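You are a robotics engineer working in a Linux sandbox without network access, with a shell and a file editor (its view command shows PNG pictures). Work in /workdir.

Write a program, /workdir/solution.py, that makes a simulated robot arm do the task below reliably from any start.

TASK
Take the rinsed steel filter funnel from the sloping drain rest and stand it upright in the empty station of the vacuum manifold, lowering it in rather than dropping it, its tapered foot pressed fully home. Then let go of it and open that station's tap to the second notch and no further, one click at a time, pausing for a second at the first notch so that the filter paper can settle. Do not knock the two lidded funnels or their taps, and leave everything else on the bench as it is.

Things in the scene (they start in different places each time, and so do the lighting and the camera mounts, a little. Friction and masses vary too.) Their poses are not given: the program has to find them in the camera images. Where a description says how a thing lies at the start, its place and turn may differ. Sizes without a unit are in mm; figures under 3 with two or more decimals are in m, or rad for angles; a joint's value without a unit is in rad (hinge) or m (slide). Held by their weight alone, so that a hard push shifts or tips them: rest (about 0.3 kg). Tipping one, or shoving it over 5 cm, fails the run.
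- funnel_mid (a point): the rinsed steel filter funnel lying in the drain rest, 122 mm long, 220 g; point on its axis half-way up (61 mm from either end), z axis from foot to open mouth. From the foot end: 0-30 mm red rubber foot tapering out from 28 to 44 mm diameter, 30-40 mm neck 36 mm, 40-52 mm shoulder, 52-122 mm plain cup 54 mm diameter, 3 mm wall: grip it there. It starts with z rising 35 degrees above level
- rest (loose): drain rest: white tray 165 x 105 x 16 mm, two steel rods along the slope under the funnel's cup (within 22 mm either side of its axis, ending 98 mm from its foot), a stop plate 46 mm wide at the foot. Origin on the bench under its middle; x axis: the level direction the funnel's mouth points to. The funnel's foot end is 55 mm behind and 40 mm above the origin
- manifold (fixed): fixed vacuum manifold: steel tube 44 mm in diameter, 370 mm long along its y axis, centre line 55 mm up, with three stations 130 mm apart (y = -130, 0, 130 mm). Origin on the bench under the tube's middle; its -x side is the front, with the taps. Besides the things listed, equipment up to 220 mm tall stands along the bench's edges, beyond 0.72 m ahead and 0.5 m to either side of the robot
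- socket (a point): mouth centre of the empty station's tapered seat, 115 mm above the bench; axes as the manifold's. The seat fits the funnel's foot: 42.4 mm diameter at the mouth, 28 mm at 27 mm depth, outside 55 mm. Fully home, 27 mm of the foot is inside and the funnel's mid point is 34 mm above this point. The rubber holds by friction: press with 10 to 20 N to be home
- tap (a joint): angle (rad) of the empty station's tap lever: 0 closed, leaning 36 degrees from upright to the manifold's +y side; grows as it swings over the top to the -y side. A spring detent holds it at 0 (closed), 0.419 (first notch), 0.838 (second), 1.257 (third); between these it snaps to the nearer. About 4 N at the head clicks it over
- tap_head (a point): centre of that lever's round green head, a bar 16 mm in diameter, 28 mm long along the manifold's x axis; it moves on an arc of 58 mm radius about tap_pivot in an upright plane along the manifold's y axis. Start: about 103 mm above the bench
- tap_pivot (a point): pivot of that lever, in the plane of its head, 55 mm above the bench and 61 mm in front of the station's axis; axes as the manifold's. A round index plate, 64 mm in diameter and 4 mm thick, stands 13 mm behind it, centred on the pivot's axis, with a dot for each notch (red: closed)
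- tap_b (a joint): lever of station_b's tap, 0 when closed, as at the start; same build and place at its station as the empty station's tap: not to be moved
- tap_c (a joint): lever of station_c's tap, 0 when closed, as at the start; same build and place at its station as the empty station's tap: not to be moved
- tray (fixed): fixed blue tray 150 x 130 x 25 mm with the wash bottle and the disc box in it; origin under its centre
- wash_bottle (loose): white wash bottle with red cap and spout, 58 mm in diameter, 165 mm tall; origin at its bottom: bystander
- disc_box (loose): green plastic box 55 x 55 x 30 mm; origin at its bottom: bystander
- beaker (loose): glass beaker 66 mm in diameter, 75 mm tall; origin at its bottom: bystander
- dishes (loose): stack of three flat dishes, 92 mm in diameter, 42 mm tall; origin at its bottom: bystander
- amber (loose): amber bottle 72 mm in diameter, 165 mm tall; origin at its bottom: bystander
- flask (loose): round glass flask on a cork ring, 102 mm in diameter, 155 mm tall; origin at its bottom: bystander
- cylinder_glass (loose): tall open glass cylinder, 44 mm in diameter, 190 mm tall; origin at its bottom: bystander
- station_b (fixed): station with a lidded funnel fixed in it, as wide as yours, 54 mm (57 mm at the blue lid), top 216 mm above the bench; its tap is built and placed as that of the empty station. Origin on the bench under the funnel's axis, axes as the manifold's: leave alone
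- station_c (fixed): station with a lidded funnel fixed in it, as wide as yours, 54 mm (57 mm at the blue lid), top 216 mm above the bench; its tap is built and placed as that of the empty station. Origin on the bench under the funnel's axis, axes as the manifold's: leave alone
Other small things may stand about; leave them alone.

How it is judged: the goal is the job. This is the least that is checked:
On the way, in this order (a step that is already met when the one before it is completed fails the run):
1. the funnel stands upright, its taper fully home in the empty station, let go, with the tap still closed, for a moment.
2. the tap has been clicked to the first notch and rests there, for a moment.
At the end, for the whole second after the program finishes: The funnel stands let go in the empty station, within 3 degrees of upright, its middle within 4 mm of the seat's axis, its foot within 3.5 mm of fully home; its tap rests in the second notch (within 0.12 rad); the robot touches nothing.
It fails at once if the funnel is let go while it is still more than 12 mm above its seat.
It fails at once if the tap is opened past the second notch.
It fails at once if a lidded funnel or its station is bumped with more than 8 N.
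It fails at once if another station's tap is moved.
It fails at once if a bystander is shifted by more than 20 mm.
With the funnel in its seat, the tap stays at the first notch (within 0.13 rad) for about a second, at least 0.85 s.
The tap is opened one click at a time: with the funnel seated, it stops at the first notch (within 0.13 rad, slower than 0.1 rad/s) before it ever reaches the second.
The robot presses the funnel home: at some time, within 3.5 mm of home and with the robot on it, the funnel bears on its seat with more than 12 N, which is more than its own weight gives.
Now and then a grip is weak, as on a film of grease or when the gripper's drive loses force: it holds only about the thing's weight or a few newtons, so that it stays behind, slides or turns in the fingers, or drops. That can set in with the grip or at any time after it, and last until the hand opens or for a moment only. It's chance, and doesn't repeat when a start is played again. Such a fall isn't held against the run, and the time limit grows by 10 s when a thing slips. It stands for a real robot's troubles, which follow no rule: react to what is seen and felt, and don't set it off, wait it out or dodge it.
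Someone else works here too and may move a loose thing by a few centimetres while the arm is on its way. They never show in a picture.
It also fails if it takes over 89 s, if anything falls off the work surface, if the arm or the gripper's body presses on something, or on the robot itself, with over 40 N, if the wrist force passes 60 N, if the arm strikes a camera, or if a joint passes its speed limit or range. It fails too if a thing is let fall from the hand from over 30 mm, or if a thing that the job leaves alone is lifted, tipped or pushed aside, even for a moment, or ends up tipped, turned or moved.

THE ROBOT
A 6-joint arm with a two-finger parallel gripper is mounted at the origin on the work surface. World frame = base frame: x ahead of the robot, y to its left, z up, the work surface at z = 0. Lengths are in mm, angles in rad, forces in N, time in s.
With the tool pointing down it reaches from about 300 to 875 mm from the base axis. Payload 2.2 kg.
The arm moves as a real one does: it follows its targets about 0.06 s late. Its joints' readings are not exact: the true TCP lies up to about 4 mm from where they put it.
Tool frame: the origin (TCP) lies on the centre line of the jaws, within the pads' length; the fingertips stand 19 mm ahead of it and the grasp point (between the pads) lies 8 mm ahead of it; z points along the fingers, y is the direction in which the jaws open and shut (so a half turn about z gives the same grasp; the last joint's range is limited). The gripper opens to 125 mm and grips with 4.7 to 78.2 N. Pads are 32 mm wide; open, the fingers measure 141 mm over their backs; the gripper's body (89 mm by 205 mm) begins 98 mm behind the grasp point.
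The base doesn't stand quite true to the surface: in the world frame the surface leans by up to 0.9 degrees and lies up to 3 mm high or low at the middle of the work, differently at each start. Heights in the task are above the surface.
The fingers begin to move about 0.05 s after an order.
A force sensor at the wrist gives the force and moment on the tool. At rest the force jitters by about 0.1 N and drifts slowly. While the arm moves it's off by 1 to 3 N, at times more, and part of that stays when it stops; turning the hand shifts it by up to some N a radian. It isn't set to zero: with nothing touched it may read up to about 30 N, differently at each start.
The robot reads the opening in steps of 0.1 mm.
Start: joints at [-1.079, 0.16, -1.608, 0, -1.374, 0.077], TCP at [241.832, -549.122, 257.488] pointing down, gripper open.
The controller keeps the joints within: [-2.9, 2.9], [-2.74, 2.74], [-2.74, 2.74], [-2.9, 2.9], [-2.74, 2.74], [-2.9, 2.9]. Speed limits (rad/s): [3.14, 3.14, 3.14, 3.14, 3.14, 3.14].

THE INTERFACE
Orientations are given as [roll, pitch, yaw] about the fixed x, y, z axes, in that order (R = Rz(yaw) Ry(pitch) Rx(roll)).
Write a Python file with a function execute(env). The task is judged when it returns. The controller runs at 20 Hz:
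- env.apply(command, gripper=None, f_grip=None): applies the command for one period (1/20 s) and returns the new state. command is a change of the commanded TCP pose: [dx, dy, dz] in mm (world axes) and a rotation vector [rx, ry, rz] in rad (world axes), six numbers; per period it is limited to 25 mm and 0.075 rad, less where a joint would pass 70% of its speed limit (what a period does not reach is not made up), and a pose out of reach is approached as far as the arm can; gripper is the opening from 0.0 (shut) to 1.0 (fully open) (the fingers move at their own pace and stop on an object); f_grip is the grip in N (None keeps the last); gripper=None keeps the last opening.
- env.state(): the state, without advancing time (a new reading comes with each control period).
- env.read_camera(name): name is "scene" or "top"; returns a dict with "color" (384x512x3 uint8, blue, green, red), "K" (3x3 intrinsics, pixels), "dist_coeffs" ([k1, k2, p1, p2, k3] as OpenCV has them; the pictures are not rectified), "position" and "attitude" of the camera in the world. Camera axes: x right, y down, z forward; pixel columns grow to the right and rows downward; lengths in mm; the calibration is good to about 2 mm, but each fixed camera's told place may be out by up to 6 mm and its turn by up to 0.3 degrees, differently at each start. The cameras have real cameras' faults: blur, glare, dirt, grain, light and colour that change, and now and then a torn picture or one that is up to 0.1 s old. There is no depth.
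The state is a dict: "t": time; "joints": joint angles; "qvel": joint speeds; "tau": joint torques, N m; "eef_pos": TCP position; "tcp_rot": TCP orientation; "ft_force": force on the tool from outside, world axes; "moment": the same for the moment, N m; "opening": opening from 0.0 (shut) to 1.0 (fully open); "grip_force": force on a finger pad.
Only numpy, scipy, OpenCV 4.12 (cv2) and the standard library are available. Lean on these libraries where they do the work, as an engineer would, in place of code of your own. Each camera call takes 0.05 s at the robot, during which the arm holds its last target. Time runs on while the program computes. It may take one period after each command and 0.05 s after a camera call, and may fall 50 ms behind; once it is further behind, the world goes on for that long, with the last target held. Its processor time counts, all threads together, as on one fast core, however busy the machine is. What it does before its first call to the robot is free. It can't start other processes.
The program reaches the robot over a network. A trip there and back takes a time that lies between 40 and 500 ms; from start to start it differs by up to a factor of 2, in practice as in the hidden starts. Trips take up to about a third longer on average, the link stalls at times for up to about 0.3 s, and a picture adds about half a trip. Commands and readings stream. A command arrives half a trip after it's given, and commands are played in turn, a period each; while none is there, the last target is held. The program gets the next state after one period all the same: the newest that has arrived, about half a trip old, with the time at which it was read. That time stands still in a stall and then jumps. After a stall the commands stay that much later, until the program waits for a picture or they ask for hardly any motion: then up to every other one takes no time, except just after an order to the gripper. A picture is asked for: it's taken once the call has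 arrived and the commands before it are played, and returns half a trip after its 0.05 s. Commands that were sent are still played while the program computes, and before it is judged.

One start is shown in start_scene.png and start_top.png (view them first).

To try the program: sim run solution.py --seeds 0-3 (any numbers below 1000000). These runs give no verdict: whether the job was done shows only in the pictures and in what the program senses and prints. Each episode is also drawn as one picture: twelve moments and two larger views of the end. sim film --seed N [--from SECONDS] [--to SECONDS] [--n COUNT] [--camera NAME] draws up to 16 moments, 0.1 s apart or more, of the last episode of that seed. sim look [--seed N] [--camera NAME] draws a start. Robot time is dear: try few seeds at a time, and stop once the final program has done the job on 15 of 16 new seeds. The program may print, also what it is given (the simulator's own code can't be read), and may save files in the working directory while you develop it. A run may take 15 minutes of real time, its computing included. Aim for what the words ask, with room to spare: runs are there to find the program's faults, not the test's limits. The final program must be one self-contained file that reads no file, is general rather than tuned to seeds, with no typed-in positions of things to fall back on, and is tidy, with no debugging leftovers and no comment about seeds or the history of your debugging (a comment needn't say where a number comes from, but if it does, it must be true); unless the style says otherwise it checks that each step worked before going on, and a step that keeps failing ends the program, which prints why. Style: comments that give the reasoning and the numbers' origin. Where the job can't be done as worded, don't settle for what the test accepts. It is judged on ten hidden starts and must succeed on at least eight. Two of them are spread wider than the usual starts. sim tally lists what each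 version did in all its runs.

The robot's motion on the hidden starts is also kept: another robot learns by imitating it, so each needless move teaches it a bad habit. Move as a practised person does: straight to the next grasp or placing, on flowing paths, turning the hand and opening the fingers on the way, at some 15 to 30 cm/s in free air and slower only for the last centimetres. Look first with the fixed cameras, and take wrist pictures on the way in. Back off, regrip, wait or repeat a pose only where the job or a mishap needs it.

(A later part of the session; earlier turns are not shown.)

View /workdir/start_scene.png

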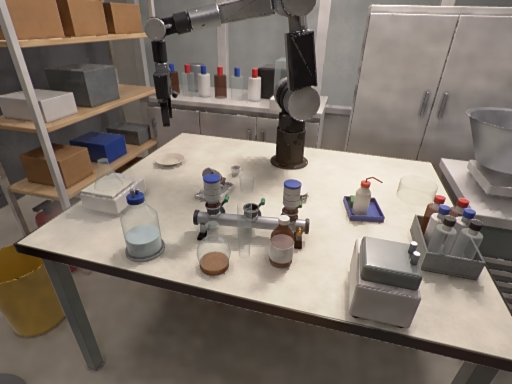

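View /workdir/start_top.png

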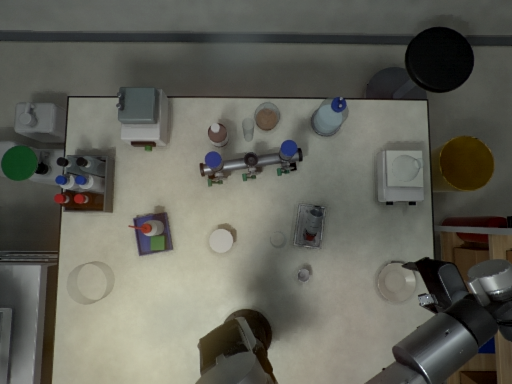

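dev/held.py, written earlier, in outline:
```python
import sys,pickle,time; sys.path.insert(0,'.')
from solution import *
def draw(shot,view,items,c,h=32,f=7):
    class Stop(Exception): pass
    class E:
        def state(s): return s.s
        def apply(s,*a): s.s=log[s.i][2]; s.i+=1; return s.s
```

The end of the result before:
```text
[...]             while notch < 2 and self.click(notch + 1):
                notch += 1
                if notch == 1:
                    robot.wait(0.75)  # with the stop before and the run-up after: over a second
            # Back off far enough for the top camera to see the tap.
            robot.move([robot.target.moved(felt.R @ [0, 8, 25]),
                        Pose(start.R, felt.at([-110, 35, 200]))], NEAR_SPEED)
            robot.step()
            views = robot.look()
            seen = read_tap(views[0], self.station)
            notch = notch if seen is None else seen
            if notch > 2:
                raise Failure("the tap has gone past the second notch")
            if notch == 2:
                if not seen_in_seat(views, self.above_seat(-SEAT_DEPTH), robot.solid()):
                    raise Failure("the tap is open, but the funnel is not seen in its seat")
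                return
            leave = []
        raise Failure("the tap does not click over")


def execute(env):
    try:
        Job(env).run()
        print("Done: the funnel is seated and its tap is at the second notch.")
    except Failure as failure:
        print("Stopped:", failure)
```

```bash
cd /workdir; cat > dev/h3.py <<'E'
import sys; sys.path.insert(0,'dev'); sys.path.insert(0,'.')
from held import *
log,shots=pickle.load(open(f'data/r{sys.argv[1]}.pkl','rb'))
vs=[View(shots[i][1],(0,0)) for i in (0,1)];M,e=find_manifold(vs);sh=[v.shift for v in vs]
s=shots[5][2];H=Pose(turn('xyz',s['tcp_rot']),s['eef_pos']);so=robot_solid(s['joints'],54)
G=H.at(6*Z);ex=Pose(M.R,G-85*M.R[:,2])
hs=[View(shots[4+i][1],sh[i]) for i in (0,1)];P,_=find_held(hs,ex,so);print(M.local(P.p))
rows=[]
for i in (0,1):
    v=hs[i]
    r=[draw(shots[i][1],vs[i],[(M,manifold_outline(vs[i],M,e),(0,255,255))],ex.at(45*Z),24,11),draw(shots[4+i][1],v,[],ex.at(45*Z),24,11),
     draw(shots[4+i][1],v,[(P,funnel_outline(v,P,so),(0,255,255))],ex.at(45*Z),24,11)]
    rows.append(np.hstack(r))
cv2.imwrite('pics/a.png',np.vstack(rows))
np.set_printoptions(precision=1)
F0=np.r_[s['ft_force'],s['moment']*1e3]
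for c,g,x in log:
    if x['t']>s['t']+.6:
        H=Pose(turn('xyz',x['tcp_rot']),x['eef_pos']);L=np.r_[x['ft_force'],x['moment']*1e3]-F0;foot=H.at(6*Z)-85*Z
        m=L[3:]+np.cross(H.at(-237*Z)-foot,L[:3])
        if np.linalg.norm(L[:3])>2.5: print(round(x['t'],2),M.local(foot)-[0,e,88],L[:3],m,np.cross(Z,m)[:2]/L[2])
E
python3 dev/h3.py 17s
```

View /workdir/pics/a.png

```text
manifold [591.5 140.7  -2.2] 130.0 [0.62 0.64] [-1.1  0.3 -1.1  1.3]
  held 35.1 [-11.4   2.9   6.6] [-0.3 -0. ]
  held 35.1 [-10.2   3.9   1.6] [ 2. -0.]
[-11.97 132.69 151.75]
9.64 [ 8.4 -3.  27.2] [-2.8 -1.5  3.3] [ 327.3 -345.2  168.4] [106.  100.5]
9.69 [ 9.7 -3.  26.9] [-8.4 -1.9 12.9] [220.4 -63.3  90.5] [ 4.9 17.1]
9.74 [10.9 -2.9 26.9] [-17.7  -1.9  25.6] [ 149.5 -541.    65.5] [21.1  5.8]
9.79 [12.3 -2.7 27.1] [-22.3  -2.8  32.7] [ 205.9 -912.1   62. ] [27.9  6.3]
9.84 [12.7 -2.7 27.2] [-20.   -2.8  31.8] [ 199.3 -618.6   50.8] [19.4  6.3]
9.89 [12.4 -2.7 27.2] [-11.5  -2.5  22.4] [ 193.  -116.8  -19.1] [5.2 8.6]
9.94 [11.1 -2.8 27.2] [-2.9 -1.3  8.6] [168.7 139.8  82.1] [-16.2  19.5]
10.04 [ 8.3 -3.7 29.5] [ 2.3  2.  -0.3] [-179.6 -234.5  -84.5] [-821.4  628.9]
10.09 [ 7.7 -4.5 33.2] [2.8 1.7 1. ] [-122.6  138.1  -68.5] [-133.8 -118.8]
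10.14 [ 6.9 -5.3 36.2] [2.5 2.2 1.5] [-62.9  43.1 -48.7] [-29.5 -43.1]
10.19 [ 6.5 -5.9 38.7] [1.5 1.5 2.3] [88.8 49.3 29.1] [-21.   37.9]
10.24 [ 6.5 -6.1 39.4] [2.1 1.9 2.6] [ 81.7 158.4  44.1] [-60.7  31.3]
10.29 [ 6.4 -6.  39. ] [2.9 2.8 1.7] [-20.   78.8  -8.8] [-46.4 -11.8]
10.34 [ 6.3 -6.1 38.9] [3.2 2.9 1.8] [ 21.9 115.6  -7.1] [-64.9  12.3]
10.39 [ 6.3 -6.  38.9] [3.4 2.8 2.8] [118.5 163.8  45.9] [-59.3  42.9]
10.44 [ 6.2 -6.1 38.8] [3.5 3.2 2.8] [ 67.5 118.   20.2] [-42.  24.]
10.49 [ 6.2 -6.  38.7] [3.8 3.6 2.9] [ 61.9 134.3  10.4] [-46.2  21.3]
10.54 [ 6.1 -6.  38.3] [4.1 3.8 4.1] [ 77.  203.6  37.6] [-50.2  19. ]
10.59 [ 6.2 -5.9 37.1] [4.7 4.5 4.8] [ 53.8 303.5   7.5] [-62.7  11.1]
10.64 [ 6.4 -5.5 34.9] [5.1 5.  4.1] [ 98.9 106.3  41.4] [-25.8  24. ]
10.69 [ 6.6 -5.1 32.8] [5.7 5.4 4.1] [78.3 97.3 46.6] [-23.8  19.2]
10.74 [ 6.9 -4.8 30.9] [5.9 6.1 5. ] [ -2.  183.9  11.5] [-37.   -0.4]
10.79 [ 7.2 -4.4 29.1] [5.8 6.7 5.3] [-66.9 150.1 -24.5] [-28.2 -12.6]
10.84 [ 7.6 -4.  27.4] [5.2 6.5 7.4] [ 10.7 -22.2   5.4] [3.  1.4]
10.89 [ 8.6 -3.8 26.9] [ 0.9  5.8 14.9] [ -8.5 167.7  17.3] [-11.2  -0.6]
10.94 [ 9.5 -3.7 26.7] [-4.8  4.9 24.3] [ -3.4 -43.5  42.3] [ 1.8 -0.1]
10.99 [10.  -3.6 26.7] [-8.9  4.9 28.3] [ -42.7 -296.6   11.9] [10.5 -1.5]
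11.04 [10.  -3.6 26.7] [-7.8  5.1 27.4] [ -54.8 -152.    12.6] [ 5.6 -2. ]
11.09 [ 9.7 -3.6 26.7] [-0.3  6.5 18.3] [-193.8  373.5  -25.1] [-20.4 -10.6]
11.14 [ 8.5 -3.8 26.9] [5.7 6.6 7.9] [ 26.6 348.8  64. ] [-44.1   3.4]
11.19 [ 7.1 -4.  27.5] [8.5 6.5 2.2] [ 62.6 215.    9.6] [-97.7  28.5]
11.24 [ 5.9 -4.1 28.9] [8.4 4.5 1.3] [156.8 -40.5  90.6] [ 32.3 125. ]
11.29 [ 5.  -4.2 31.1] [9.3 2.8 1.6] [124.3 257.5  49.6] [-157.4   76. ]
11.34 [ 4.  -3.9 33.1] [8.7 1.1 1.8] [154.9 129.4  73.1] [-73.6  88.1]
11.39 [ 3.1 -3.4 34.9] [ 8.  -0.2  1.9] [94.9 27.8 48.4] [-14.9  50.9]
11.44 [ 2.6 -2.9 36.2] [ 7.4 -0.6  2.7] [  3.3 -37.3   8.4] [13.6  1.2]
11.49 [ 2.5 -2.8 36.4] [ 8.1 -0.8  3.2] [50.2 66.3 18.7] [-20.8  15.8]
11.54 [ 2.6 -2.9 36.4] [ 8.4 -0.8  3.1] [ 90.2 153.4  33.5] [-49.7  29.2]
11.59 [ 2.5 -2.8 36.4] [ 8.3 -0.8  3.3] [ 74.5 141.6  27.4] [-42.9  22.6]
11.64 [ 2.6 -2.8 36.4] [ 8.1 -0.8  3.2] [90.7 74.7 24.7] [-23.3  28.3]
11.69 [ 2.5 -2.8 36.4] [ 8.4 -0.6  3. ] [ 22.6 113.3  26.8] [-37.4   7.5]
11.74 [ 2.5 -2.8 36.4] [ 8.1 -0.9  3.1] [103.5  41.5  59.2] [-13.3  33.1]
11.79 [ 2.5 -2.9 36.4] [ 8.1 -1.   3.5] [72.  78.9 36.7] [-22.4  20.4]
11.84 [ 3.  -2.8 36.2] [ 7.5 -1.4  4.7] [109.4 388.1  51.3] [-82.5  23.2]
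11.89 [ 3.3 -2.3 34.7] [ 8.2 -0.6  4.8] [-86.9 408.4 -54.9] [-85.8 -18.2]
11.94 [ 3.6 -2.3 32.7] [ 9.1 -1.8  4.9] [ 29.9 248.1 -14.3] [-50.3   6.1]
11.99 [ 3.9 -2.2 31. ] [ 9.4 -3.2  5.8] [147.5 201.   54.5] [-34.9  25.6]
12.04 [ 4.1 -2.2 29.1] [ 9.9 -4.4  7. ] [233.6 270.6  83.1] [-38.6  33.3]
12.09 [ 5.  -2.3 28.2] [ 8.7 -5.5 12. ] [269.9 526.9  75.7] [-43.7  22.4]
12.14 [ 5.9 -2.2 27.7] [ 6.6 -6.  17.5] [ 65.6 455.3 -30.6] [-26.1   3.8]
12.19 [ 6.9 -2.2 27.2] [ 5.2 -7.4 22.6] [306.8 564.9  40.1] [-25.   13.6]
12.24 [ 7.1 -2.2 27.1] [ 5.3 -6.9 20.7] [255.2 512.1   5.2] [-24.7  12.3]
12.29 [ 6.8 -2.2 27.2] [ 9.6 -5.8 15.9] [ 112.6  772.1 -110.1] [-48.6   7.1]
12.34 [ 5.8 -2.3 27.5] [11.9 -4.8  8.3] [271.6 588.5  43.1] [-71.3  32.9]
12.39 [ 4.9 -2.5 28.1] [ 9.9 -2.1  3.5] [103.9 205.6  38.9] [-58.   29.3]
12.44 [ 4.5 -2.7 29. ] [ 8.8 -0.   1.1] [ 3.1  6.8 -9.2] [-6.3  2.8]
12.49 [ 4.8 -3.2 30.5] [5.9 1.  1.8] [48.8 14.   9.7] [-8.  27.7]
12.54 [ 5.3 -3.8 32. ] [3.7 2.2 1.6] [28.7 30.1 12.8] [-18.6  17.8]
12.59 [ 6.  -4.6 33.4] [2.3 2.7 0.9] [119.5   7.3  32.6] [ -8.4 136.9]
12.64 [ 6.8 -5.1 34.8] [1.5 2.1 2. ] [163.8 192.2  46.4] [-95.9  81.8]
12.69 [ 7.1 -5.2 35.3] [1.4 2.3 1.8] [ 79.  240.2  24. ] [-131.5   43.2]
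12.74 [ 7.  -5.1 35.2] [1.2 2.5 1.7] [25.2 92.9  9.6] [-54.6  14.8]
12.79 [ 7.  -5.2 35.2] [1.3 2.3 1.4] [130.9 163.9  41.9] [-117.8   94.1]
12.84 [ 7.  -5.2 35.2] [1.3 2.5 0.9] [ 54.6 114.6   5.5] [-129.8   61.8]
12.89 [ 7.1 -5.2 35.3] [1.  2.2 0.8] [93.9 96.2 26.2] [-113.9  111.2]
13.19 [ 8.6 -3.9 30. ] [-0.1  1.9  1.7] [-48.5 206.8 -43. ] [-118.7  -27.8]
13.24 [ 8.5 -3.3 27.5] [-0.6  2.1  2.2] [ 82.4 159.9  48.6] [-74.   38.2]
13.29 [ 9.5 -3.1 26.9] [-5.4  1.1 10.2] [124.5  38.1  66.6] [-3.7 12.2]
13.34 [10.4 -3.  26.8] [-12.7   0.3  21.6] [ 111.4 -325.6   27.8] [15.1  5.2]
13.39 [11.3 -2.9 26.8] [-18.7  -0.6  30.4] [ 158.3 -664.     7.6] [21.8  5.2]
13.44 [11.5 -2.9 26.9] [-18.1  -0.5  29.5] [ 185.9 -577.1   22.6] [19.6  6.3]
13.49 [11.3 -2.9 26.9] [-11.2  -0.2  22.6] [159.6 -77.4 -25.8] [3.4 7.1]
13.54 [10.4 -3.1 26.9] [-4.   1.1 11. ] [173.6  97.2  82.9] [-8.8 15.7]
13.59 [ 9.  -3.2 27.1] [1.1 1.5 2.4] [146.8  91.4  54.5] [-38.2  61.4]
13.64 [ 7.8 -3.2 28. ] [3.2 0.6 0.1] [ 18.9 -45.   -6.6] [354.8 149.2]
13.69 [ 7.  -2.9 30.2] [ 4.  -1.6  1.5] [291.3 263.5 138. ] [-175.2  193.7]
13.74 [ 6.3 -1.6 32.8] [ 4.2 -1.8  1.8] [-173.2  242.2  -73.9] [-135.   -96.6]
13.79 [ 5.6 -0.8 35. ] [ 3.9 -4.5  2. ] [-32.9  -9.3   7.6] [  4.7 -16.6]
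13.84 [ 5.1 -0.2 36.3] [ 4.4 -6.   2. ] [-142.7  -62.9  -48.3] [ 31.6 -71.6]
13.89 [ 4.9 -0.1 36.5] [ 5.1 -6.7  2.7] [-18.5  65.7 -15.9] [-24.4  -6.8]
13.94 [ 5.  -0.2 36.5] [ 5.2 -6.8  2.7] [36.5 99.4 22.6] [-37.   13.6]
13.99 [ 4.9 -0.1 36.5] [ 5.2 -6.7  2.9] [-25.3 102.2 -15.4] [-35.3  -8.7]
14.04 [ 5.  -0.2 36.5] [ 4.9 -6.8  3. ] [42.  25.  11.9] [-8.4 14.1]
```

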